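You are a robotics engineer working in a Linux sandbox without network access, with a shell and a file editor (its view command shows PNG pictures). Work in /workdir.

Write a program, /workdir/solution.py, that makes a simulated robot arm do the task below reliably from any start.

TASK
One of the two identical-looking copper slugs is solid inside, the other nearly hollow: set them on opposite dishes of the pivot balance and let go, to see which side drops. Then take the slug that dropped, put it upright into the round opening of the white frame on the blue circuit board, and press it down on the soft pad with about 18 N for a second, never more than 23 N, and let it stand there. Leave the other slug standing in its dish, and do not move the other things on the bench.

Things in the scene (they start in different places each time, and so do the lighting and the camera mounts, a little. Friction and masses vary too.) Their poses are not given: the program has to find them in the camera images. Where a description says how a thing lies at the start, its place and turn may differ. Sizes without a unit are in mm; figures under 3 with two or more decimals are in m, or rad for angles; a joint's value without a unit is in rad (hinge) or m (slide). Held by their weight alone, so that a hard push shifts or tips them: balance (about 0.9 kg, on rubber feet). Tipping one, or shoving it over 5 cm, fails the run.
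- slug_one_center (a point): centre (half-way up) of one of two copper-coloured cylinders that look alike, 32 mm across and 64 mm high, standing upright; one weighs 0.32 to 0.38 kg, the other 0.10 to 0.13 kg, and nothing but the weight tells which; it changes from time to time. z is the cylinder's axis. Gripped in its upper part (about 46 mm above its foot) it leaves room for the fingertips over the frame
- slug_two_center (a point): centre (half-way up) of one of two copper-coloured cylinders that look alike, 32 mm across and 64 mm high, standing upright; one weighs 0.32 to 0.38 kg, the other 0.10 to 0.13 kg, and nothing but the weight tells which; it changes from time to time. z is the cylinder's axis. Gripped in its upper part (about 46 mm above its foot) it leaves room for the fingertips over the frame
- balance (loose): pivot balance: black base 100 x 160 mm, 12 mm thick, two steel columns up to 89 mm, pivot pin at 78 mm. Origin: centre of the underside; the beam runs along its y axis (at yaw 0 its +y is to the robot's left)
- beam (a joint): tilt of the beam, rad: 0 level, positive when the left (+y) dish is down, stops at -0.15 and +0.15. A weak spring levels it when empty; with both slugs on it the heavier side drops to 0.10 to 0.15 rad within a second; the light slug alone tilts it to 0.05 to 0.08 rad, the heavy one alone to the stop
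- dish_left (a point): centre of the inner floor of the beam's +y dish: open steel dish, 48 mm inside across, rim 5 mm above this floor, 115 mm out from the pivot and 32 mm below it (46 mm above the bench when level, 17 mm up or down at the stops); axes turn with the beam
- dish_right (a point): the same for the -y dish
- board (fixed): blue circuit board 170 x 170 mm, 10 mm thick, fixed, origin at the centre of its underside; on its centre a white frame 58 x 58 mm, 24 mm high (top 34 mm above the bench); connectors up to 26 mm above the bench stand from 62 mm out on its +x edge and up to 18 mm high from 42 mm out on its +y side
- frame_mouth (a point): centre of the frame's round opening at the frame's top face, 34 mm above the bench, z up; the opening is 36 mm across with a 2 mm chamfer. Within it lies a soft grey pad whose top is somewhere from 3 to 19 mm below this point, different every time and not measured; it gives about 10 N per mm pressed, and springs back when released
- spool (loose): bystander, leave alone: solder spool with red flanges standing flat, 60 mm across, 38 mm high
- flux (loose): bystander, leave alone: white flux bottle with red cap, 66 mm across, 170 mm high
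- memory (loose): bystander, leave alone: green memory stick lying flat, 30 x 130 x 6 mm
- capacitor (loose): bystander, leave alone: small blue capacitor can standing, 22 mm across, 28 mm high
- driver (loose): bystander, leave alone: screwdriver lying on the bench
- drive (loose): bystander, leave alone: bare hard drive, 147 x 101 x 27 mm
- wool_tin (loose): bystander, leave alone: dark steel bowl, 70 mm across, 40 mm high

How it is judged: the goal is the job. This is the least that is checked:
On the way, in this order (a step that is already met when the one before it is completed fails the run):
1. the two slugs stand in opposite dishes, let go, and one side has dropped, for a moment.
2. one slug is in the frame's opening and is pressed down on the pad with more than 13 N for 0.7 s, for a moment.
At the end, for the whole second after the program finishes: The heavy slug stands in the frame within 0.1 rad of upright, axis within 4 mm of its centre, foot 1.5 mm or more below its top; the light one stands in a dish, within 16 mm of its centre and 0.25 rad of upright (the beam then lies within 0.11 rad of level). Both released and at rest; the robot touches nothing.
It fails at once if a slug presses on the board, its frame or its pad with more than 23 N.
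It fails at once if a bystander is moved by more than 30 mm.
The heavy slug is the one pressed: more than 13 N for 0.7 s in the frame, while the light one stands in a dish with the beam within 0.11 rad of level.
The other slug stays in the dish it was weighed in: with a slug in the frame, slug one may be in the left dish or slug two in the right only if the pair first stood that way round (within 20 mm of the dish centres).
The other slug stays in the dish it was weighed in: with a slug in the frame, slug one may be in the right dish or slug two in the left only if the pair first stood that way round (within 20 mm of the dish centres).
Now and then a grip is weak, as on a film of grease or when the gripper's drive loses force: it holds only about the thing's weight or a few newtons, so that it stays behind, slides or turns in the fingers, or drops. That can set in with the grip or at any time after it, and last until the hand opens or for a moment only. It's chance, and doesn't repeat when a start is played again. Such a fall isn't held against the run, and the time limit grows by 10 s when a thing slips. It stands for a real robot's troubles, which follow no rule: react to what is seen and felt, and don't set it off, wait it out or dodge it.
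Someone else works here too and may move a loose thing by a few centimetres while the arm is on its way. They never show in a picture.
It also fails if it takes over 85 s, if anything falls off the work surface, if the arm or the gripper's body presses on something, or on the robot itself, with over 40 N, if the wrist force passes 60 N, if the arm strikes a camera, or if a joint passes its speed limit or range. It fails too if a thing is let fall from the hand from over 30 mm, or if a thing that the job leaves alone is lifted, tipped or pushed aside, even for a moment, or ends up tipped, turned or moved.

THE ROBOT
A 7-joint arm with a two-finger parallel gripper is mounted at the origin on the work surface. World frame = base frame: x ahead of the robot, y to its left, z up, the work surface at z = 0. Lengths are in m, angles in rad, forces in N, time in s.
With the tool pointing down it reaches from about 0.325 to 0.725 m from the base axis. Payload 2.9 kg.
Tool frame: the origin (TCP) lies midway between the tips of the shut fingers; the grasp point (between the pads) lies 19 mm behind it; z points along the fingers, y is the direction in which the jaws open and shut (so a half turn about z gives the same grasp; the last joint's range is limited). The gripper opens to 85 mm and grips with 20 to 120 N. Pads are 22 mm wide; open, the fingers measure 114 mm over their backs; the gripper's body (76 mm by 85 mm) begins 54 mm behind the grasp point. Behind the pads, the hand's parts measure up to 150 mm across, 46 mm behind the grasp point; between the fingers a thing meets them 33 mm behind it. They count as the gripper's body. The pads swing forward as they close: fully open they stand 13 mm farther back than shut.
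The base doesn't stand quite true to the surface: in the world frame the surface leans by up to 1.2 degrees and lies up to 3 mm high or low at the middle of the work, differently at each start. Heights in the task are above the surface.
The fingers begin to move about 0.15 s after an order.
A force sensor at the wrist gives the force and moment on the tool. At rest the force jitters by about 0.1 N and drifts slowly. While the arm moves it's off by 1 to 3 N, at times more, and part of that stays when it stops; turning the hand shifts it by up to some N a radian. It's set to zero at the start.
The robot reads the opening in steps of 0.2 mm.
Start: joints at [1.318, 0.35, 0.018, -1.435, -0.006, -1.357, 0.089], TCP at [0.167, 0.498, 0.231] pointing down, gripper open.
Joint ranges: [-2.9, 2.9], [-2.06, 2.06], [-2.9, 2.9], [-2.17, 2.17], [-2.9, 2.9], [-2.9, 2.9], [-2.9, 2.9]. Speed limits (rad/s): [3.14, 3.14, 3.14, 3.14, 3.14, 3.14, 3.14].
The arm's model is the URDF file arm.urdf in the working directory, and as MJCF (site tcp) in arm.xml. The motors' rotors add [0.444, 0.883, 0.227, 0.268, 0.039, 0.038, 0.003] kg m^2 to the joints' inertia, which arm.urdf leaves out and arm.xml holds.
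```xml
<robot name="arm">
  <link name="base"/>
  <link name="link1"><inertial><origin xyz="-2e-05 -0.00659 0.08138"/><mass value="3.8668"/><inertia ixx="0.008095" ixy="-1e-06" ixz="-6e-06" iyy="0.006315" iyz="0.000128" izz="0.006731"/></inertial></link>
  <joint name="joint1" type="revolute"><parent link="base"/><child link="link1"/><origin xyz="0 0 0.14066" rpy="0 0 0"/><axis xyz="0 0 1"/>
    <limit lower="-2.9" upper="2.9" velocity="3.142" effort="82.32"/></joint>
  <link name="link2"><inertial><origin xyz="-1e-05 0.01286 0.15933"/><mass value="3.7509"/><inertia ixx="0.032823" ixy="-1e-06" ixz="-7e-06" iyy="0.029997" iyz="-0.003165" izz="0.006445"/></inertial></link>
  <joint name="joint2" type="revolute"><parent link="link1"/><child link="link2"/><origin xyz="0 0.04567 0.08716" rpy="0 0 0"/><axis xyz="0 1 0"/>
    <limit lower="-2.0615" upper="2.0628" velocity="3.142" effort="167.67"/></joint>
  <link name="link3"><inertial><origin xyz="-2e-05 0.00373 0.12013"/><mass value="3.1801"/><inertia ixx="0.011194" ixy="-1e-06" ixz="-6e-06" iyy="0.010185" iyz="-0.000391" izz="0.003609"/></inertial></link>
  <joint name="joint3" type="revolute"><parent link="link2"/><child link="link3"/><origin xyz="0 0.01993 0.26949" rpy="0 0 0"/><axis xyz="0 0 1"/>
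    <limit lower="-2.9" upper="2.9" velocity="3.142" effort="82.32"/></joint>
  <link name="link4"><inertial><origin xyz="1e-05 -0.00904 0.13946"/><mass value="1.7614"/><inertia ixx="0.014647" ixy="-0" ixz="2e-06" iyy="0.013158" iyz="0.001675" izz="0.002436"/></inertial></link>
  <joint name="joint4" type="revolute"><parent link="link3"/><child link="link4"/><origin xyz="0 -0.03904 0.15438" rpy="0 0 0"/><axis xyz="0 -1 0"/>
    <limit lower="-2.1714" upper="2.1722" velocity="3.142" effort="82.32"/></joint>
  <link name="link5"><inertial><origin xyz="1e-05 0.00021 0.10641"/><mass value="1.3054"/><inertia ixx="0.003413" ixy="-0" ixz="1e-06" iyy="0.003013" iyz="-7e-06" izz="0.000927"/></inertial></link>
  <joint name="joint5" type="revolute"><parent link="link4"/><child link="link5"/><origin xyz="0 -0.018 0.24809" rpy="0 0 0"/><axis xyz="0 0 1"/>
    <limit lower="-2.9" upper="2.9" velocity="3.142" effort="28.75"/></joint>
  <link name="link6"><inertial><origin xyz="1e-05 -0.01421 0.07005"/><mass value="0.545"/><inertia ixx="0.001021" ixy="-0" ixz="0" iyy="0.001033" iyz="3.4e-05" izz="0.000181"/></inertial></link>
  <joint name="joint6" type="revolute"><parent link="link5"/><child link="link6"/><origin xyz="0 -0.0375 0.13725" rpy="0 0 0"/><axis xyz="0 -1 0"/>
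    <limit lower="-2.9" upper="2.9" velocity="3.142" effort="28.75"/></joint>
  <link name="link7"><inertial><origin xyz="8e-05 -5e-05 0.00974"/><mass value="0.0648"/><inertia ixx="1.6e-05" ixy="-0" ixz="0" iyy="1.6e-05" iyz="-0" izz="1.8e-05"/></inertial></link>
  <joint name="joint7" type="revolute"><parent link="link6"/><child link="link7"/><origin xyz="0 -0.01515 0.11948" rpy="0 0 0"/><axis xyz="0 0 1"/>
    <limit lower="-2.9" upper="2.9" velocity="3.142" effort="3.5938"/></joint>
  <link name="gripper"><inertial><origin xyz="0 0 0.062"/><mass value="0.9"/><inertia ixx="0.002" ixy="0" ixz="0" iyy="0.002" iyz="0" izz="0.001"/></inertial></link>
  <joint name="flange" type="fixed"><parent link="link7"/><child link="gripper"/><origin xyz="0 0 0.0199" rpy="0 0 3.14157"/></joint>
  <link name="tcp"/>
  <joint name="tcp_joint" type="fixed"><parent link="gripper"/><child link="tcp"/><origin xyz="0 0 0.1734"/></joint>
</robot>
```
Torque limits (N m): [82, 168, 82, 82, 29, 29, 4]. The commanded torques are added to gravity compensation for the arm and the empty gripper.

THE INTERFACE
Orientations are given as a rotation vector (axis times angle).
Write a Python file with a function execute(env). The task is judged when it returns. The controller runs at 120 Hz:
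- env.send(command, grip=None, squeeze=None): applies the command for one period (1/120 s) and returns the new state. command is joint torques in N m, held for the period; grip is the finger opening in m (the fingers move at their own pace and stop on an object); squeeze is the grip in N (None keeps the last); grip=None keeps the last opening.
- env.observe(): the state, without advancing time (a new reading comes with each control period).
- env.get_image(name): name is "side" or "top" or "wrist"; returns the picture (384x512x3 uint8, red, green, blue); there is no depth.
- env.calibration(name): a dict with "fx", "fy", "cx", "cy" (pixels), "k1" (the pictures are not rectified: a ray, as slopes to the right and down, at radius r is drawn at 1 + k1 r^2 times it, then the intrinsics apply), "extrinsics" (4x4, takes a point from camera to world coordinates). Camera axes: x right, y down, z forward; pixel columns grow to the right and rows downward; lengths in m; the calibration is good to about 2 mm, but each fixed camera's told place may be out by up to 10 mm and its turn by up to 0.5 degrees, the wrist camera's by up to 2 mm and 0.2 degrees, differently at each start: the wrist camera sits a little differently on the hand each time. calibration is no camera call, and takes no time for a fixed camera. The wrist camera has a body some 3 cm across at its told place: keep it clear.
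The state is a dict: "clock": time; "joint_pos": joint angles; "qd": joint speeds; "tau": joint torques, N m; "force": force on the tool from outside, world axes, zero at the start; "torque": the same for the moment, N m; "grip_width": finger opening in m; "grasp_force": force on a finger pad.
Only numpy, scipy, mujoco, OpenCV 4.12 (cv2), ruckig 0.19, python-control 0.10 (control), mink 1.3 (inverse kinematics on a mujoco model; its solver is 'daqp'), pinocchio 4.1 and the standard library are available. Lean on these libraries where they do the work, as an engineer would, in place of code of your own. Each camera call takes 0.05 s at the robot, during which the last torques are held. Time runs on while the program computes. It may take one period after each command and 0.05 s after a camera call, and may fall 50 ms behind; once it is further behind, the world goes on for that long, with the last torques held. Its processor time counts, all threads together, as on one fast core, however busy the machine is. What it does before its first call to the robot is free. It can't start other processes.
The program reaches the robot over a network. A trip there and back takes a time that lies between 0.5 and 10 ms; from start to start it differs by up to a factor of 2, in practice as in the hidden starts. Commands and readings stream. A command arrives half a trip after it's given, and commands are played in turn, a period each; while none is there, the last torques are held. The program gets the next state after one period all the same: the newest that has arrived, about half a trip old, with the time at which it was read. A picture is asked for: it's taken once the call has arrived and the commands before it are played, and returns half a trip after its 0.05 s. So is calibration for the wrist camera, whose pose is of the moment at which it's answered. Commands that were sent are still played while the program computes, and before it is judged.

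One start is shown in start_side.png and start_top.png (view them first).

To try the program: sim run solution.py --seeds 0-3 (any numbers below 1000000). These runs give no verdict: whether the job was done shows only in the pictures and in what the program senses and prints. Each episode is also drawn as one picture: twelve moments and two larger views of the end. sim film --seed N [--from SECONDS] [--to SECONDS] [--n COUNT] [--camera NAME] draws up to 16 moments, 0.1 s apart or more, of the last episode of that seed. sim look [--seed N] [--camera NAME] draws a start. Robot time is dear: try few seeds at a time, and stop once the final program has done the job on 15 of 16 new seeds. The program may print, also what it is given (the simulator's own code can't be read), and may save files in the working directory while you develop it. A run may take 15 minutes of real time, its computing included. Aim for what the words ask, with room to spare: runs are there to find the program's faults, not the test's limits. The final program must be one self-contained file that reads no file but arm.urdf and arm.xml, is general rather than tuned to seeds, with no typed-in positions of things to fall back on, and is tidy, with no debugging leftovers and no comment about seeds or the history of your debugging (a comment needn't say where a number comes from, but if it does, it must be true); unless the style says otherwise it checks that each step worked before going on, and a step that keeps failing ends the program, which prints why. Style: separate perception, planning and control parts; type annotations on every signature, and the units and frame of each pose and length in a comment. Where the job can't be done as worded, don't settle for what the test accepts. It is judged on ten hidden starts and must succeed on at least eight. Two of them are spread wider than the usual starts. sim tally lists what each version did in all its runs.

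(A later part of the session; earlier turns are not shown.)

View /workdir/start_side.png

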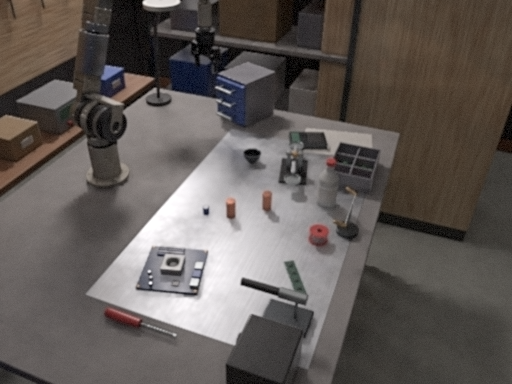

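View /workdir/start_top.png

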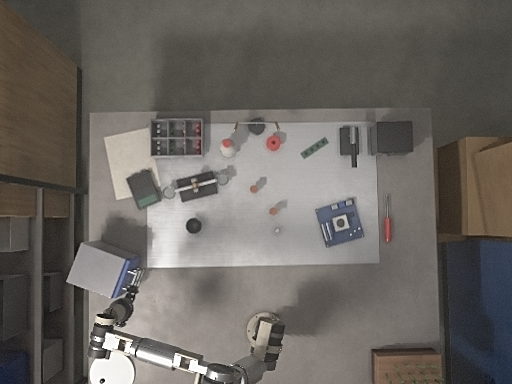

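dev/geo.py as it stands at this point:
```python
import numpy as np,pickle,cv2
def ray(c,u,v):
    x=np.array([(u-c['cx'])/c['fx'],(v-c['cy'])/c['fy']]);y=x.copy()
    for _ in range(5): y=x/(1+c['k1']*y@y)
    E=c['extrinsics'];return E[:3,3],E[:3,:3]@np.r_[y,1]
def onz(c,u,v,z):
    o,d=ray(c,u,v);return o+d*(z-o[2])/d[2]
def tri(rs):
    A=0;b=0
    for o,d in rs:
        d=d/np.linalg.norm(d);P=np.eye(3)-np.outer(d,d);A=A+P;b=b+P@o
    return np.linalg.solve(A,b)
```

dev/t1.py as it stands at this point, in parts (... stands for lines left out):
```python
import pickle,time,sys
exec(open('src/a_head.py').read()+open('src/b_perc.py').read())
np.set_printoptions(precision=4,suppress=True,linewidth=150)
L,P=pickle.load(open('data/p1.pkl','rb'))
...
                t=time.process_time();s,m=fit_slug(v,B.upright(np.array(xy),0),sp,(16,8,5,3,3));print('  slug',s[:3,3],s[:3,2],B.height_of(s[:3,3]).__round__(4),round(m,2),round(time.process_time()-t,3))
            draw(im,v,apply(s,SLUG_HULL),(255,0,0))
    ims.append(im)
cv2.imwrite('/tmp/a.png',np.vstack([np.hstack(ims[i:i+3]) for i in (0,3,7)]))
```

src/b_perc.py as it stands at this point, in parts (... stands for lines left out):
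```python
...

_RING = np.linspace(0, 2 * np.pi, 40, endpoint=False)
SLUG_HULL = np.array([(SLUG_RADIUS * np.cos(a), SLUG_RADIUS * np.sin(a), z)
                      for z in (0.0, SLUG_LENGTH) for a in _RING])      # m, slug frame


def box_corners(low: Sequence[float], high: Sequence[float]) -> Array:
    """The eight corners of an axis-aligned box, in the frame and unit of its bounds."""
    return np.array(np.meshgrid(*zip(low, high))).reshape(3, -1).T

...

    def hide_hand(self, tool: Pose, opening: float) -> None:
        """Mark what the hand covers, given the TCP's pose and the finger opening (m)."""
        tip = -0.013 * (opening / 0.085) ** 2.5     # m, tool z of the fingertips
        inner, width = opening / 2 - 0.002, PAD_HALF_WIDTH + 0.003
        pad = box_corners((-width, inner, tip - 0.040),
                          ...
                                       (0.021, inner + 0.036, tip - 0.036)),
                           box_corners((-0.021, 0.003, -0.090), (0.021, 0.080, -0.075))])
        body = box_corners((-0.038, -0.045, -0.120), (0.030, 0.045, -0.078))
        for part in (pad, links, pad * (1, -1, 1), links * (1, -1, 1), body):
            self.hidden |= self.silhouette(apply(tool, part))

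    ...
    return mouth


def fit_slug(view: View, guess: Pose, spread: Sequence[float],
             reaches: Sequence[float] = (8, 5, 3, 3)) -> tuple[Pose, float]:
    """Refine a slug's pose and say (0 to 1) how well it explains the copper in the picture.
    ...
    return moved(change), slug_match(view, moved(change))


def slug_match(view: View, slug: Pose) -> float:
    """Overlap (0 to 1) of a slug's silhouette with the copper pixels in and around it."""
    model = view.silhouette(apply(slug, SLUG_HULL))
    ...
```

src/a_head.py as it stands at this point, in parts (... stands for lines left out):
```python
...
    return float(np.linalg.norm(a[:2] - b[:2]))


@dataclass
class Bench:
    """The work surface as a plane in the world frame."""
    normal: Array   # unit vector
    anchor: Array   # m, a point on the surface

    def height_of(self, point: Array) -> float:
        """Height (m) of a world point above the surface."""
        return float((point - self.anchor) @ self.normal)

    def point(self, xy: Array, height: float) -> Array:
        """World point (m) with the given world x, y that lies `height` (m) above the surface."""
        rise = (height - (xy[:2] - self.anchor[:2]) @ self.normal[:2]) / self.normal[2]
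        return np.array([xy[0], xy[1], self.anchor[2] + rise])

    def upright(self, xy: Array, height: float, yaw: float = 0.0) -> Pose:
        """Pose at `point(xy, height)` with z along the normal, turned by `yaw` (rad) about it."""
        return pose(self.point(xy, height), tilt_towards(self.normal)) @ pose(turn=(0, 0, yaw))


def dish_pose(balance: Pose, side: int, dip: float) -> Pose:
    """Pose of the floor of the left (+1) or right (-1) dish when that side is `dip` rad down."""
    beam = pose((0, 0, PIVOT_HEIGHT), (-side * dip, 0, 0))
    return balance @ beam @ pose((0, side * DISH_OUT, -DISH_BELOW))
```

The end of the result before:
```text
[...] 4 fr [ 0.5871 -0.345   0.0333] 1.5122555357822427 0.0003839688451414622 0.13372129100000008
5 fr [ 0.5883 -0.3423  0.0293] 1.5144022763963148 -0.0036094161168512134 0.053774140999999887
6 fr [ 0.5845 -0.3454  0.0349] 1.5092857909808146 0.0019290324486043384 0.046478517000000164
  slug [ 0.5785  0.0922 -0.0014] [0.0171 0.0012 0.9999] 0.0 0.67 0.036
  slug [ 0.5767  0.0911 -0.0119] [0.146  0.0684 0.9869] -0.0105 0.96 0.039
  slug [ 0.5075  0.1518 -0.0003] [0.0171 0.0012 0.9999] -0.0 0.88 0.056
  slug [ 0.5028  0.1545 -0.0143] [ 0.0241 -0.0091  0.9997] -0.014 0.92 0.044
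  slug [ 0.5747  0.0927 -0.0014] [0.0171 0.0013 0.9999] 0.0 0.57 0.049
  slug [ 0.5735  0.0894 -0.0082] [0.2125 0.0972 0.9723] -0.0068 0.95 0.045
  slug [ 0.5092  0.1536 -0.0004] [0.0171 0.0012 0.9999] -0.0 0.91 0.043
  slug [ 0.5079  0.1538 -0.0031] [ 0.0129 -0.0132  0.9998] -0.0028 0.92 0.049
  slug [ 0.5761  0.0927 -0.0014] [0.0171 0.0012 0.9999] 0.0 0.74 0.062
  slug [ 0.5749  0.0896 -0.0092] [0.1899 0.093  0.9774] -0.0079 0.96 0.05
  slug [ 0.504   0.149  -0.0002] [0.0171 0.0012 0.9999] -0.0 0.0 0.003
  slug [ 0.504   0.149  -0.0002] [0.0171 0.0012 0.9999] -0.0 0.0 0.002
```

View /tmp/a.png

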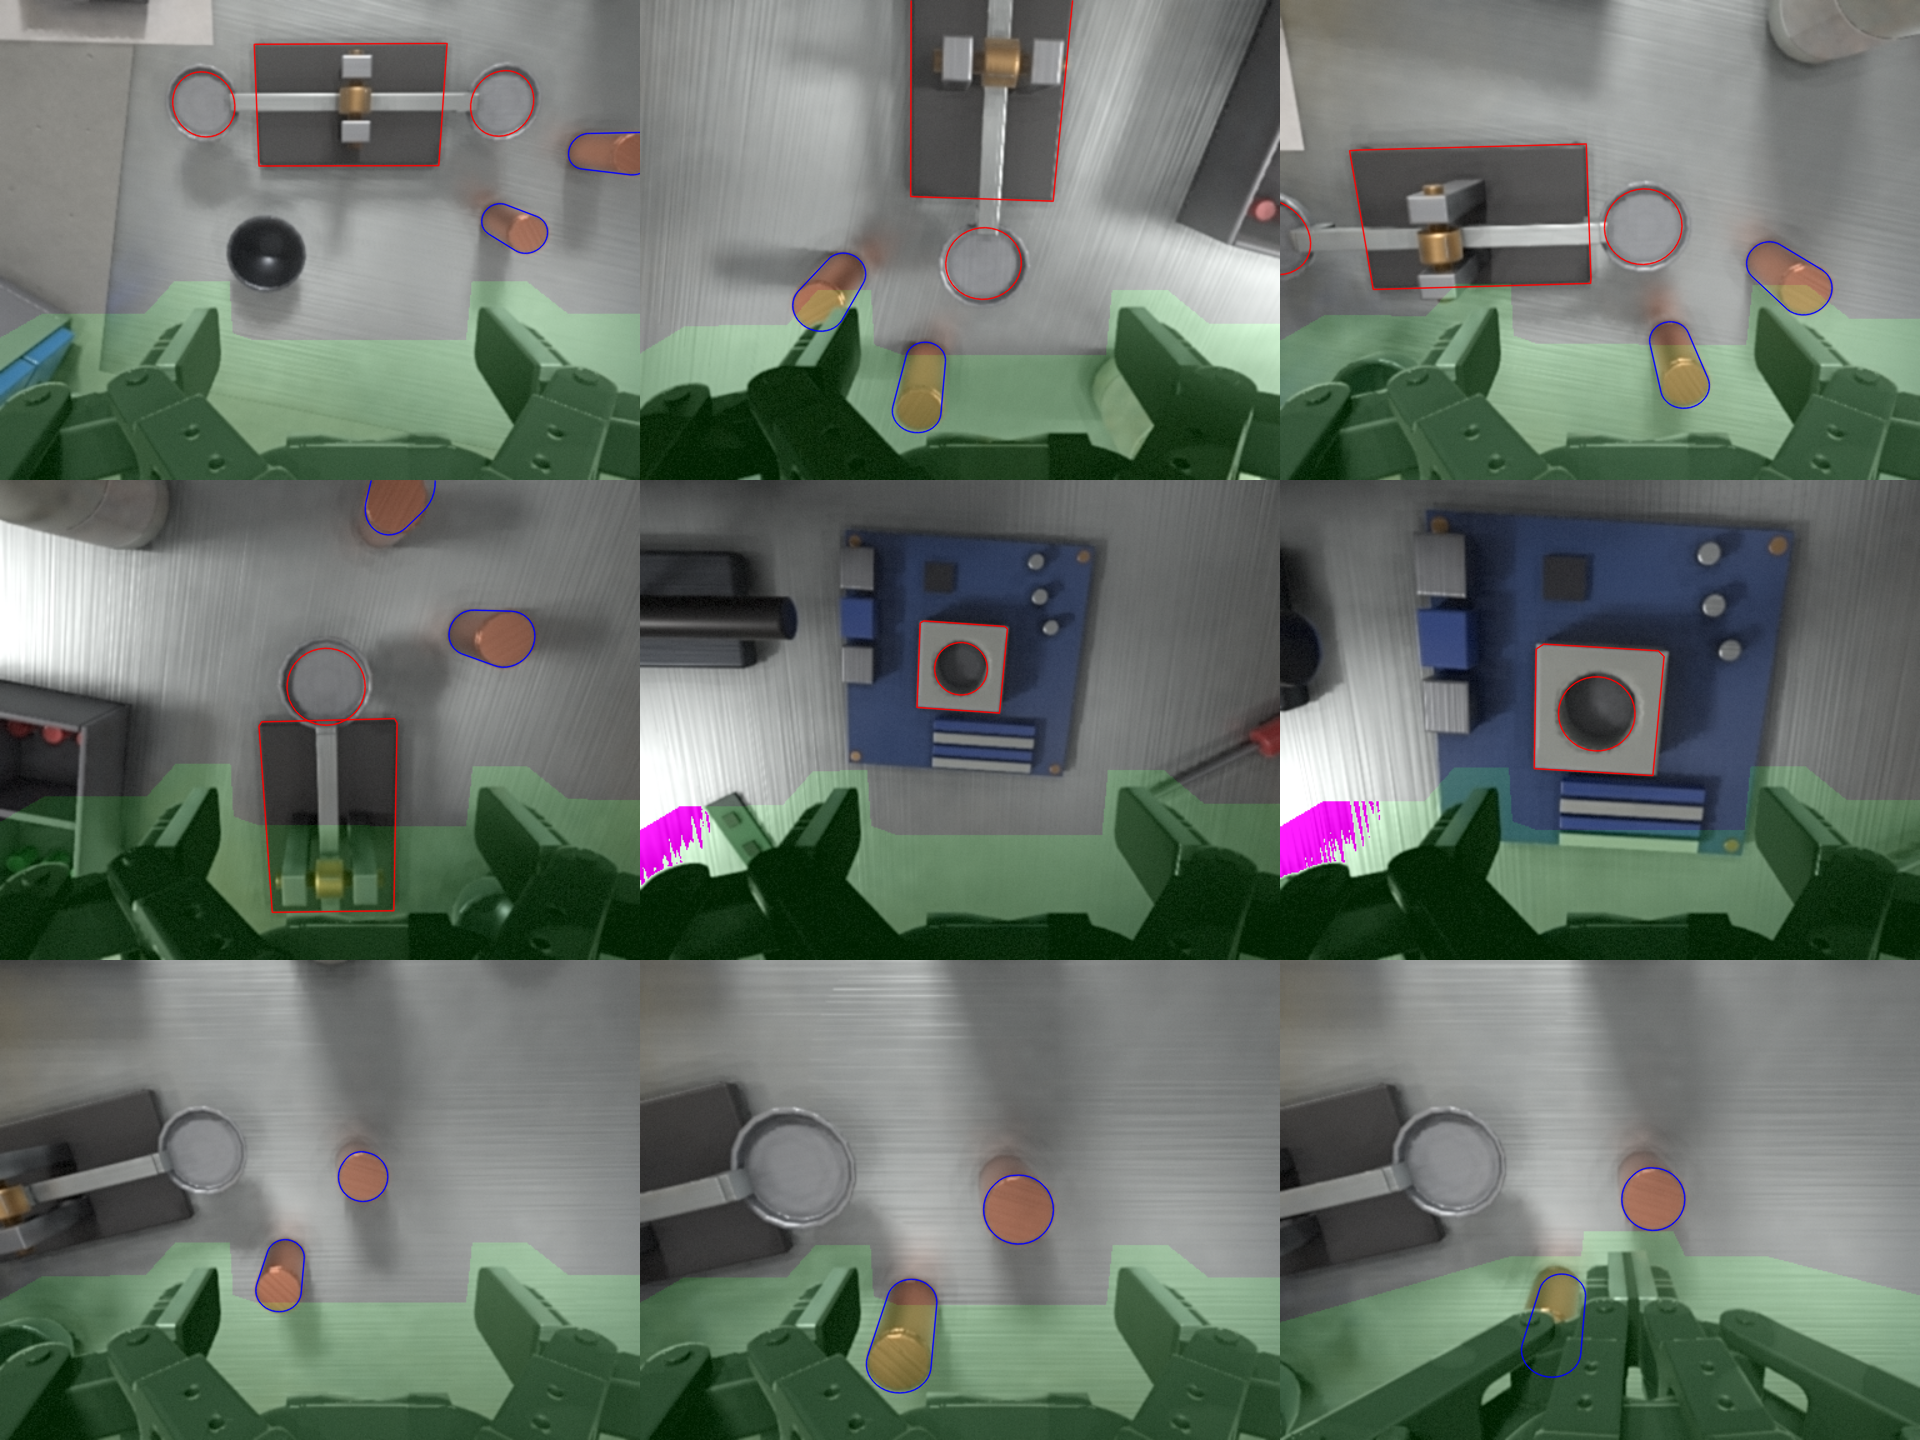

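```bash
cd /workdir; python - <<'E'
s=open('src/b_perc.py').read()
a=s.index('        tip = -0.013 *');b=s.index('        for part in (pad')
s=s[:a]+'''        tip, inner, width = fingertip_depth(opening), opening / 2, PAD_HALF_WIDTH + 0.002
        pad = box_corners((-width, inner - 0.002, tip - 0.045),
                          (width, inner + FINGER_THICKNESS + 0.003, tip + 0.003))
        links = np.vstack([box_corners((-0.019, inner + 0.002, tip - 0.050),
                                       (0.019, inner + 0.028, tip - 0.040)),
                           box_corners((-0.019, 0.006, -0.105), (0.019, 0.075, -0.098))])
        body = box_corners((-0.038, -0.045, -0.120), (0.030, 0.045, -0.098))
'''+s[b:]
a=s.index('def fit_slug(');b=s.index('def slug_match')
s=s[:a]+'''def fit_slug(view: View, guess: Pose, spread: Sequence[float], reaches: Sequence[float],
             model: Array = SLUG_HULL) -> tuple[Pose, float]:
    """Refine a slug's pose from the outline of `model` (m, slug frame); also the edge support.

    `spread` is the doubt in the guess's own frame: x, y, z (m), then tilt about x and y (rad).
    """
    middle = np.array([0, 0, SLUG_LENGTH / 2])

    def moved(change: Array) -> Pose:
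        return guess @ pose(change[:3] + middle, (change[3], change[4], 0)) @ pose(-middle)

    change, support = fit_outline(view, view.warmth, 6.0, lambda c: apply(moved(c), model),
                                  spread, reaches)
    return moved(change), support


def locate_standing_slug(view: View, bench: Bench, guess: Pose, radius: float,
                         height_spread: float = 0.001) -> Pose | None:
    """Pose of a slug that stands like `guess`, but up to `radius` (m) from it; None if none does.

    Only the top face is fitted: seen from above, the polished side loses its colour.
    """
    top = apply(guess, SLUG_TOP)
    plan = PlanView(view, bench, top, radius + 0.03, bench.height_of(top), 0.0015)
    warmth = plan.of(view.warmth * view.copper())
    score = plan.ring_mean(warmth, 0, SLUG_RADIUS) - plan.ring_mean(warmth, 0.017, 0.022)
    start = pose(plan.points[peak(score * plan.within(top, 0, radius))] - top) @ guess
    slug, support = fit_slug(view, start, (0.005, 0.005, height_spread, 1e-3, 1e-3), (5, 3, 3),
                             SLUG_FACE)
    face, seen = view.silhouette(apply(slug, SLUG_FACE)), 1 - view.hidden
    halo = cv2.dilate(view.silhouette(apply(slug, SLUG_HULL)), np.ones((7, 7), np.uint8))
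    around = (cv2.dilate(halo, np.ones((11, 11), np.uint8)) - halo) & seen
    filled = (view.copper() & face).sum() / max(face.sum(), 1)
    spilt = (view.copper() & around).sum() / max(around.sum(), 1)
    return slug if support > 0.4 and filled > 0.75 and spilt < 0.15 else None


def locate_held_slug(view: View, tool: Pose, held: Pose) -> Pose:
    """Pose of the slug in the tool frame; `held` is its last known pose in that frame."""
    slug, _ = fit_slug(view, tool @ held, (0.004, 0.002, 0.005, 0.01, 0.08), (14, 8, 4, 3))
    return np.linalg.inv(tool) @ slug


'''+s[b:]+'''@dataclass
class Layout:
    """Where things are, roughly, from the top camera. World frame, m."""
    balance: Pose
    frame: Array        # centre of the mouth
    slugs: list[Array]  # centres of the copper patches, the clearest first
    bottles: list[Array]
    clutter: Array      # N x 3 points on other low things


def table_plan(view: View, bench: Bench, height: float) -> tuple[PlanView, Array]:
    """A plan of the bench at `height` (m) above it, and the mask of the cells the arm can reach."""
    plan = PlanView(view, bench, np.array([0.45, 0.0]), 0.72, height, 0.004)
    return plan, plan.within(np.zeros(2), 0.24, 0.79) & (plan.points[..., 0] > 0.2)


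def find_copper(view: View, bench: Bench, height: float) -> list[Array]:
    """Centres (m, world, `height` above the bench) of slug-sized copper patches, largest first."""
    plan, reachable = table_plan(view, bench, height)
    mask = ((plan.of(view.copper()) > 0.5) & reachable).astype(np.uint8)
    _, _, stats, centres = cv2.connectedComponentsWithStats(mask)
    areas = stats[:, cv2.CC_STAT_AREA] * plan.cell ** 2
    return [plan.points[round(centres[i, 1]), round(centres[i, 0])]
            for i in np.argsort(-areas) if 3e-4 < areas[i] < 5e-3]


def find_layout(view: View, bench: Bench) -> Layout:
    """Find everything in a top picture."""
    plan, reachable = table_plan(view, bench, BASE_SIZE[2])
    brass = plan.of((view.saturation > 0.12) & (view.hue > 0.4) & (view.hue < 0.85)) > 0.5
    near_hub = cv2.dilate(brass.astype(np.uint8), np.ones((11, 11), np.uint8)) > 0
    balance = search_balance(plan, bench, reachable & near_hub, np.arange(-1.55, 1.56, 0.1))

    plan, reachable = table_plan(view, bench, FRAME_TOP)
    frame = search_frame(plan, reachable)
    grey = plan.of(view.grey)
    unlike_mat = (grey < 0.55 * np.nanmedian(grey[reachable])) | (
        abs(plan.of(view.saturation * (1 - view.copper()))) > 0.3)
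    solid = cv2.erode(unlike_mat.astype(np.uint8), np.ones((3, 3), np.uint8)) > 0
    solid &= ~plan.within(balance[:3, 3], 0, 0.105) & ~plan.within(frame, 0, 0.125)
    clutter = plan.points[::3, ::3][solid[::3, ::3]]

    plan, _ = table_plan(view, bench, BOTTLE_HEIGHT)
    red = (plan.of((view.saturation > 0.3) & (view.hue < 0.13)) > 0.5).astype(np.uint8)
    _, _, stats, centres = cv2.connectedComponentsWithStats(red)
    bottles = [plan.points[round(row), round(column)]       # a cap is smaller than the spool
               for (column, row), (_, _, width, length, _) in zip(centres, stats * plan.cell)
               if min(width, length) > 0.015 and max(width, length) < 0.052]

    slugs = [spot for spot in find_copper(view, bench, 0.75 * SLUG_LENGTH)
             if gap(spot, balance[:3, 3]) > 0.04]
    if len(slugs) < 2:
        raise StepFailed("two slugs were not found in the top picture")
    return Layout(balance, frame, slugs[:2], bottles, clutter)


'''
s=s.replace('''# m, slug frame

''','''# m, slug frame
SLUG_FACE = SLUG_HULL[len(_RING):]
SLUG_TOP = np.array([0.0, 0.0, SLUG_LENGTH])

''',1)
open('src/b_perc.py','w').write(s)
s=open('src/a_head.py').read()
s+='''def fingertip_depth(opening: float) -> float:
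    """Tool z (m) of the fingertips at a finger opening (m): they swing back as they open."""
    return -0.013 * (max(opening, 0.0) / 0.085) ** 2.5


'''
open('src/a_head.py','w').write(s)
E
cat > src/c_plan.py <<'E'
# ======================================================================================
# PLANNING. Paths are straight in "stance" coordinates: the TCP's distance from the base axis (m),
# its bearing (rad) and height (m), the hand's lean as a rotation vector about world x and y
# (rad), and its yaw (rad), which is counted so that the last joint never has to wrap around.
# ======================================================================================

POINT_DOWN = pose(turn=(np.pi, 0, 0))
GRIP_HEIGHT = 0.048         # m, of the grasp point above the slug's foot
USUAL_HOLD = pose((0, 0, GRIP_HEIGHT - GRASP_BACK)) @ POINT_DOWN     # slug in the tool frame
OPEN_WIDTH = 0.058          # m, finger opening for taking and leaving a slug
WRIST_TURN = 2.65           # rad, greatest yaw of the hand from its bearing
LOW_THINGS = 0.042          # m, height that no bystander but the bottle reaches


def to_stance(tool: Pose) -> Array:
    """Stance coordinates of a TCP pose."""
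    lean = tilt_towards(-tool[:3, 2])
    bearing = np.arctan2(tool[1, 3], tool[0, 3])
    turn = (heading(pose(turn=-lean) @ tool) - bearing + np.pi) % (2 * np.pi) - np.pi
    return np.array([np.hypot(*tool[:2, 3]), bearing, tool[2, 3], *lean[:2], bearing + turn])


def to_pose(stance: Array) -> Pose:
    """TCP pose of stance coordinates."""
    radius, bearing, height, lean_x, lean_y, yaw = stance
    position = (radius * np.cos(bearing), radius * np.sin(bearing), height)
    return pose(position, (lean_x, lean_y, 0)) @ pose(turn=(0, 0, yaw)) @ POINT_DOWN


def raised(frame: Pose, height: float) -> Pose:
    """The pose moved up by `height` (m) along world z."""
    return pose((0, 0, height)) @ frame


def tool_for(slug: Pose, yaw: float, held: Pose = USUAL_HOLD) -> Pose:
    """TCP pose, yawed by about `yaw` (rad), at which a slug `held` (tool frame) is at `slug`."""
    seat = pose(slug[:3, 3], tilt_towards(slug[:3, 2])) @ pose(turn=(0, 0, yaw))
    return seat @ np.linalg.inv(held)


def hand_spheres(opening: float, held: Pose | None) -> Array:
    """Spheres (x, y, z, radius in m, tool frame) that enclose the hand and what it holds."""
    out, tip = opening / 2, fingertip_depth(opening)
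    finger = [(x, out + 0.007, tip - z, 0.008) for x in (-0.005, 0.005) for z in (0.008, 0.024)]
    finger += [(0, out + 0.012, tip - 0.045, 0.018), (0, 0.052, -0.075, 0.023)]
    spheres = [(x, side * y, z, radius) for side in (1, -1) for x, y, z, radius in finger]
    spheres += [(0, 0, -0.115, 0.048), (*CAMERA_SEAT, 0.025)]
    if held is not None:
        spheres += [(*apply(held, np.array([0, 0, z])), 0.018) for z in (0.014, 0.032, 0.050)]
    return np.array(spheres)


class Obstacles:
    """What stands on the bench, as upright posts: world x, y, radius and top z, in m."""

    def __init__(self, bench: Bench, layout: Layout, slugs: Sequence[Pose], dip: float) -> None:
        """`slugs` are the slugs to keep clear of, `dip` (rad) the fall of the left dish."""
        self.bench = bench
        posts = [(bench.point(spot, LOW_THINGS), 0.012) for spot in layout.clutter]
        posts += [(bench.point(spot, BOTTLE_HEIGHT), BOTTLE_RADIUS + 0.01)
                  for spot in layout.bottles]
        posts += [(layout.frame, 0.04),
                  (apply(layout.balance, np.array([0, 0, COLUMN_HEIGHT])), 0.036)]
        for side in (1, -1):
            dish = dish_pose(layout.balance, side, side * dip)
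            posts.append((apply(dish, np.array([0, 0, 0.005])), DISH_RADIUS + 0.003))
            posts += [(apply(dish, np.array([0, -side * back, DISH_BELOW + 0.005])), 0.008)
                      for back in np.arange(0.033, 0.09, 0.011)]
        for slug in slugs:
            rims = apply(slug, SLUG_HULL)[:, 2].max()
            posts += [(np.append(apply(slug, SLUG_TOP * part)[:2], rims), SLUG_RADIUS)
                      for part in (0.1, 0.5, 0.9)]
        self.posts = np.array([(top[0], top[1], radius, top[2]) for top, radius in posts])

    def _offsets(self, tool: Pose, spheres: Array) -> tuple[Array, Array]:
        """Distances (m) of each sphere's centre from each post's side and above its top."""
        centres = apply(tool, spheres[:, :3])[:, None]
        beside = np.linalg.norm(centres[..., :2] - self.posts[:, :2], axis=-1) - self.posts[:, 2]
        return beside, centres[..., 2] - self.posts[:, 3]

    def clearance(self, tool: Pose, spheres: Array) -> float:
        """Least distance (m) between the posts and the hand on its way down to a TCP pose."""
        beside, above = self._offsets(tool, spheres)
        distance = np.where(above > 0, np.hypot(np.maximum(beside, 0), above), beside)
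        return float((distance - spheres[:, 3:]).min())

    def safe_height(self, tool: Pose, spheres: Array) -> float:
        """World z (m) of the TCP at which the hand passes over everything near this pose."""
        beside, above = self._offsets(tool, spheres)
        lifts = np.where(beside - spheres[:, 3:] < 0.03, spheres[:, 3:] + 0.015 - above, -np.inf)
        lowest = min(self.bench.height_of(apply(tool, s[:3])) - s[3] for s in spheres)
        return float(tool[2, 3] + max(lifts.max(), LOW_THINGS + 0.01 - lowest))

    def best_yaw(self, slug: Pose, wanted: float, weight: float = 0.004) -> float:
        """Hand yaw (rad) for gripping `slug`: roomy, and near `wanted` at `weight` m per rad."""
        spheres, bearing = hand_spheres(OPEN_WIDTH, None), np.arctan2(slug[1, 3], slug[0, 3])
        yaws = [yaw for yaw in wanted + np.arange(-24, 25) * np.pi / 18
                if abs(yaw - bearing) < WRIST_TURN]
        return max(yaws, key=lambda yaw: min(self.clearance(tool_for(slug, yaw), spheres), 0.018)
                   - weight * abs(yaw - wanted))

    def route(self, start: Pose, goal: Pose, spheres: Array) -> list[Pose]:
        """TCP waypoints from `start` to `goal`: direct, or else up, across and down."""
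        line = [to_pose(stance) for stance in np.linspace(to_stance(start), to_stance(goal), 20)]
        needed = np.array([self.safe_height(tool, spheres) for tool in line])
        if all(needed <= [tool[2, 3] for tool in line]):
            return [goal]
        corners = [raised(end, needed.max() - end[2, 3]) for end in (start, goal)
                   if needed.max() > end[2, 3]]
        return corners + [goal]


class Path:
    """Jerk-limited motion through TCP poses; each leg starts as the one before it fades out."""
    ACCELERATION, JERK = 1.3, 6.0   # m/s^2, m/s^3
    LEVERS = (0.45, 0.2)            # m of path that count for one rad of lean, of yaw
    OVERLAP = 0.2                   # s

    def __init__(self, waypoints: Sequence[Pose], speed: float) -> None:
        """`speed` is the TCP's top speed in m/s."""
        stances = [to_stance(waypoint) for waypoint in waypoints]
        self.start, self.legs, self.duration, begin = stances[0], [], 0.0, 0.0
        for a, b in zip(stances, stances[1:]):
            step = b - a
            length = max(np.linalg.norm(step[:3] * (1, max(a[0], b[0]), 1)), 1e-5,
                         np.linalg.norm(step[3:5]) * self.LEVERS[0],
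                         abs(step[5] - step[1]) * self.LEVERS[1])
            limits, profile = ruckig.InputParameter(1), ruckig.Trajectory(1)
            limits.target_position, limits.max_velocity = [length], [speed]
            limits.max_acceleration, limits.max_jerk = [self.ACCELERATION], [self.JERK]
            ruckig.Ruckig(1).calculate(limits, profile)
            self.legs.append((begin, profile, step / length))
            self.duration = max(self.duration, begin + profile.duration)
            begin += profile.duration - min(self.OVERLAP, 2 * np.sqrt(speed / self.JERK),
                                            profile.duration / 2)

    def at(self, time: float) -> Pose:
        """TCP pose at `time` (s) from the start."""
        return to_pose(self.start + sum(
            direction * profile.at_time(min(max(time - begin, 0.0), profile.duration))[0][0]
            for begin, profile, direction in self.legs))


E
cat > src/d_ctrl.py <<'E'
# ======================================================================================
# CONTROL
# ======================================================================================

PERIOD = 1 / 120    # s


class Servo:
    """Joint torques that track a joint reference despite dry friction and gear play.

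    The angles are read on the link side of the gears and the speeds on the motor side. Feedback
    on the link angle alone would hunt across the play, so its quick part uses the motor angle.
    """
    STIFFNESS = np.array([650, 2500, 550, 950, 180, 130, 12.0])         # N m/rad
    MOTOR_DAMPING = np.array([15, 38, 13, 20, 3.0, 1.9, 0.12])          # N m s/rad
    LINK_DAMPING = np.array([27, 28, 5, 5, 0.3, 0.8, 0.02])             # N m s/rad
    PLAY_LEAK = np.array([5, 7, 8, 10, 8, 11, 18.0])                    # 1/s
    INTEGRAL_RATE = np.array([4, 6, 4, 6, 8, 3, 3.0])                   # 1/s
    DRY_FRICTION = np.array([2.5, 5.0, 2.5, 2.5, 0.9, 0.9, 0.1])        # N m, unloaded
    LOAD_FRICTION = 0.2                                                 # share of the joint's load
    VISCOUS_FRICTION = np.array([1.4, 2.4, 1.4, 1.1, 0.5, 0.45, 0.2])   # N m s/rad

    def __init__(self, model: mujoco.MjModel) -> None:
        self.model, self.data = model, mujoco.MjData(model)
        self.reset()

    def reset(self) -> None:
        """Forget the past, as after a pause."""
        self.integral, self.play, self.link_speed = np.zeros((3, 7))
        self.last: dict[str, Any] | None = None

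    def gravity_torque(self, angles: Array, gravity: Array) -> Array:
        """Joint torques (N m) that hold the arm at `angles` under `gravity` (m/s^2, world)."""
        self.model.opt.gravity[:] = gravity
        return self._inverse_dynamics(angles, np.zeros(7), np.zeros(7))

    def _inverse_dynamics(self, angles: Array, speeds: Array, accelerations: Array) -> Array:
        self.data.qpos[:], self.data.qvel[:], self.data.qacc[:] = angles, speeds, accelerations
        mujoco.mj_inverse(self.model, self.data)
        return self.data.qfrc_inverse.copy()

    def torque(self, state: dict[str, Any], angles: Array, speeds: Array, accelerations: Array,
               load: Array) -> Array:
        """Torques (N m, without gravity) for a reference (rad, s) and an outside `load` (N m)."""
        measured, motor_speed = state["joint_pos"], state["qd"]
        if self.last is not None and state["clock"] > self.last["clock"]:
            elapsed = state["clock"] - self.last["clock"]
            self.link_speed = (measured - self.last["joint_pos"]) / elapsed
        self.last = state
        self.play += (motor_speed - self.link_speed) * PERIOD
        self.play = np.clip(self.play * (1 - self.PLAY_LEAK * PERIOD), -0.008, 0.008)

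        gravity = self.gravity_torque(measured, -9.81 * UP)
        needed = self._inverse_dynamics(measured, speeds, accelerations) + load
        friction = self.DRY_FRICTION + self.LOAD_FRICTION * abs(needed)
        error = angles - measured
        self.integral += (self.INTEGRAL_RATE * self.STIFFNESS * PERIOD
                          * (error - np.clip(error, -2e-4, 2e-4)))
        self.integral = np.clip(self.integral, -0.5 * friction, 0.5 * friction)
        error = error - self.play
        urge = np.clip((speeds + 0.015 * accelerations + 14 * error) / 0.004, -1, 1)
        return (needed - gravity + self.STIFFNESS * error + self.integral
                + self.MOTOR_DAMPING * (speeds - motor_speed)
                + self.LINK_DAMPING * (speeds - self.link_speed)
                + self.VISCOUS_FRICTION * speeds + 0.85 * friction * urge)


class Arm:
    """Moves the hand, works the fingers, feels the wrist force and takes pictures."""
    BUMP_FORCE = 20.0   # N, change of the wrist force that stops any move

    def __init__(self, env: Any) -> None:
        model = mujoco.MjModel.from_xml_path("arm.xml")
        self.reference, self.actual = mink.Configuration(model), mink.Configuration(model)
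        self.hand_task = mink.FrameTask("tcp", "site", position_cost=1.0, orientation_cost=1.0)
        self.elbow_task = mink.PostureTask(model, cost=[0, 0, 0.02, 0, 0, 0, 0], gain=0.02)
        self.elbow_task.set_target(np.zeros(7))
        self.limits = [mink.ConfigurationLimit(model, gain=0.1, min_distance_from_limits=0.04),
                       mink.VelocityLimit(model, {f"joint{i}": 2.5 for i in range(1, 8)})]
        self.servo = Servo(mujoco.MjModel.from_xml_path("arm.xml"))
        self.env = env
        self.state: dict[str, Any] = env.observe()
        self.forces: deque[Array] = deque([self.state["force"]], maxlen=24)
        self.opening, self.squeeze = 0.085, 60.0    # m, N, as ordered
        self.push = 0.0                             # N, downward force the hand is to exert
        self.rebase()

    def tool(self) -> Pose:
        """Measured TCP pose."""
        self.actual.update(self.state["joint_pos"])
        return self.actual.get_transform_frame_to_world("tcp", "site").as_matrix()

    def force(self, periods: int = 5) -> Array:
        """Wrist force (N, world axes) averaged over the last `periods` readings."""
        return np.mean(list(self.forces)[-periods:], axis=0)

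    def rebase(self) -> None:
        """Make the present posture the reference."""
        self.reference.update(self.state["joint_pos"])
        self.target, self.speeds = self.tool(), np.zeros(7)
        self.servo.reset()

    def _load(self) -> Array:
        """Joint torques (N m) that exert `push`."""
        jacobian = np.zeros((3, 7))
        mujoco.mj_jacSite(self.reference.model, self.reference.data, jacobian, None, 0)
        return -self.push * jacobian[2]

    def _send(self, torque: Array) -> None:
        self.state = self.env.send(torque, grip=self.opening, squeeze=self.squeeze)
        self.forces.append(self.state["force"])

    def step(self, target: Pose) -> None:
        """Track the TCP pose `target` for one period."""
        self.target, angles = target, self.reference.q
        self.hand_task.set_target(mink.SE3.from_matrix(target))
        speeds = mink.solve_ik(self.reference, [self.hand_task, self.elbow_task], PERIOD, "daqp",
                               damping=1e-5, limits=self.limits)
        self.reference.integrate_inplace(speeds, PERIOD)
        accelerations = np.clip((speeds - self.speeds) / PERIOD, -15, 15)
        torque = self.servo.torque(self.state, angles, (speeds + self.speeds) / 2, accelerations,
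                                   self._load())
        self.speeds = speeds
        self._send(torque)

    def rest(self, duration: float = PERIOD) -> None:
        """Let the joints' friction hold the arm still. Needed before pictures and long sums."""
        for _ in range(round(duration / PERIOD)):
            self._send(self._load())
        self.servo.reset()

    def settle(self, least: float = 0.1, tolerance: float = 0.001) -> None:
        """Hold the target for `least` s, then until the TCP stays within `tolerance` (m) of it."""
        calm = 0
        for count in range(round((least + 0.5) / PERIOD)):
            self.step(self.target)
            off = np.linalg.norm(self.tool()[:3, 3] - self.target[:3, 3])
            still = off < tolerance and abs(self.servo.link_speed[:4]).max() < 0.015
            calm = calm + 1 if still else 0
            if count * PERIOD >= least and calm >= 6:
                break
        self.rest()

    def move(self, waypoints: Sequence[Pose], speed: float,
             until: Callable[[], bool] = lambda: False) -> bool:
        """Follow TCP poses at up to `speed` (m/s); brake and return True if `until` comes true."""
        path, calm_force = Path([self.target, *waypoints], speed), self.force()
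        time, rate, stopped, bumped = 0.0, 1.0, False, False
        while time < path.duration and rate > 0:
            time += rate * PERIOD
            self.step(path.at(time))
            bumped = bumped or np.linalg.norm(self.force() - calm_force) > self.BUMP_FORCE
            stopped = stopped or bumped or until()
            if stopped:
                rate -= PERIOD * 3.0 / speed
        self.step(self.target)
        self.rest()
        if bumped:
            self.rebase()
            self.move([path.at(max(time - 0.3, 0.0))], 0.05) if speed > 0.05 else None
            raise StepFailed("the hand ran into something")
        return stopped

    def set_fingers(self, opening: float) -> float:
        """Order a finger opening (m), wait until the fingers stand still and return their gap."""
        self.opening = opening
        widths: deque[float] = deque(maxlen=10)
        for count in range(round(1.5 / PERIOD)):
            self.step(self.target)
            widths.append(self.state["grip_width"])
            if count * PERIOD > 0.3 and np.ptp(widths) < 3e-4:
                break
        self.rest()
        return widths[-1]

    def look(self, camera: str = "wrist") -> View:
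        """Take a picture with the arm at rest."""
        self.rest()
        calibration = self.env.calibration(camera)
        self.state = self.env.observe()
        view = View(self.env.get_image(camera), calibration)
        if camera == "wrist":
            view.hide_hand(self.tool(), self.state["grip_width"])
        return view

    def sense_vertical(self) -> Array:
        """Unit vector (world) against gravity, from the torques that hold the resting arm."""
        torques = []
        for _ in range(24):
            self.rest()
            torques.append(self.state["tau"])
        model = np.transpose([self.servo.gravity_torque(self.state["joint_pos"], axis)
                              for axis in np.eye(3)])
        gravity = np.linalg.lstsq(model, np.mean(torques[4:], axis=0), rcond=None)[0]
        return -gravity / np.linalg.norm(gravity)


E
cat > dev/t2.py <<'E'
import pickle,time,sys
exec(open('src/a_head.py').read()+open('src/b_perc.py').read())
np.set_printoptions(precision=3,suppress=True,linewidth=150)
o=pickle.load(open('data/p0_0.pkl','rb'))
n=np.array([.0171,.0012,1]);B=Bench(n/np.linalg.norm(n),np.array([.5,0,0.]))
out=[]
for f in ['start_top.png']+['pics/look_%d.png'%i for i in range(1,9)]:
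    im=cv2.imread(f);v=View(im[:,:,::-1],o['top'][0]);t=time.process_time();l=find_layout(v,B)
    print(l.balance[:3,3],round(heading(l.balance),2),l.frame,l.slugs,l.bottles,len(l.clutter),len(find_copper(v,B,.05)),round(time.process_time()-t,2))
    im=cv2.resize(im,None,fx=2,fy=2)
    for pts,c,r in((l.clutter,(0,255,255),1),([l.frame],(0,255,0),6),(l.slugs,(255,0,0),9),(l.bottles,(255,0,255),12),(apply(l.balance,box_corners((-.05,-.08,0),(.05,.08,.012))),(0,0,255),2)):
        for p in pts: cv2.circle(im,tuple((v.project(np.array(p))*2+.5).astype(int)),r,c)
    out.append(im[180:600,200:840])
cv2.imwrite('/tmp/a.png',np.vstack([np.hstack(out[i:i+3]) for i in (0,3,6)]))
sys.path.insert(0,'dev');import geo
for n,a,b in [('cab',(255,458),(1363-922,152)),('cab2',(220,531),(1311-922,134)),('iron',(637,297),(1362-922,513)),('clip',(497,222),(1532-922,399))]:
    print(n,geo.tri([geo.ray(o['top'][0],a[0]/1.8,a[1]/1.8),geo.ray(o['side'][0],b[0]/1.8,b[1]/1.8)]))
E
python dev/t2.py
```

View /tmp/a.png

```text
[ 0.602  0.3   -0.002] 0.25 [ 0.434 -0.312  0.036] [array([ 0.49 , -0.024,  0.048]), array([0.586, 0.056, 0.046])] [array([0.758, 0.272, 0.165]), array([0.762, 0.156, 0.165]), array([0.818, 0.268, 0.164])] 2862 2 0.31
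[ 0.57   0.328 -0.002] 0.25 [ 0.578 -0.324  0.033] [array([0.506, 0.172, 0.048]), array([0.582, 0.112, 0.046])] [array([0.754, 0.272, 0.165]), array([0.75 , 0.132, 0.166]), array([0.822, 0.268, 0.164])] 810 2 0.54
[ 0.598  0.196 -0.002] -0.25 [ 0.586 -0.128  0.033] [array([ 0.342, -0.7  ,  0.052]), array([0.494, 0.184, 0.048])] [array([0.758, 0.168, 0.165])] 1083 3 0.3
[ 0.562  0.224 -0.001] 0.05 [ 0.434 -0.228  0.035] [array([0.474, 0.052, 0.048]), array([ 0.458, -0.064,  0.049])] [array([0.786, 0.092, 0.165])] 1337 2 0.28
[ 0.59   0.24  -0.002] -0.25 [ 0.498 -0.26   0.034] [array([0.406, 0.224, 0.049]), array([0.43 , 0.1  , 0.049])] [array([0.782, 0.132, 0.165])] 2314 2 0.24
[ 0.65   0.144 -0.003] -0.15 [ 0.478 -0.18   0.035] [array([0.338, 0.3  , 0.05 ]), array([0.498, 0.112, 0.048])] [array([0.77 , 0.272, 0.165]), array([0.786, 0.18 , 0.165])] 899 2 0.23
[ 0.642  0.148 -0.003] -0.05 [ 0.506 -0.18   0.034] [array([0.494, 0.192, 0.048]), array([0.434, 0.048, 0.049])] [array([0.766, 0.184, 0.165])] 961 2 0.27
[ 0.666  0.104 -0.003] -0.15 [ 0.478 -0.228  0.035] [array([0.438, 0.188, 0.049]), array([ 0.514, -0.008,  0.048])] [array([0.806, 0.14 , 0.165])] 1163 2 0.27
[ 0.506  0.2   -0.   ] 0.05 [ 0.562 -0.296  0.033] [array([ 0.346, -0.7  ,  0.051]), array([0.43 , 0.084, 0.049])] [array([0.786, 0.196, 0.165])] 3683 3 0.28
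cab [0.34  0.489 0.217]
cab2 [0.185 0.565 0.215]
iron [ 0.673 -0.367  0.071]
clip [ 0.85  -0.048  0.07 ]
```

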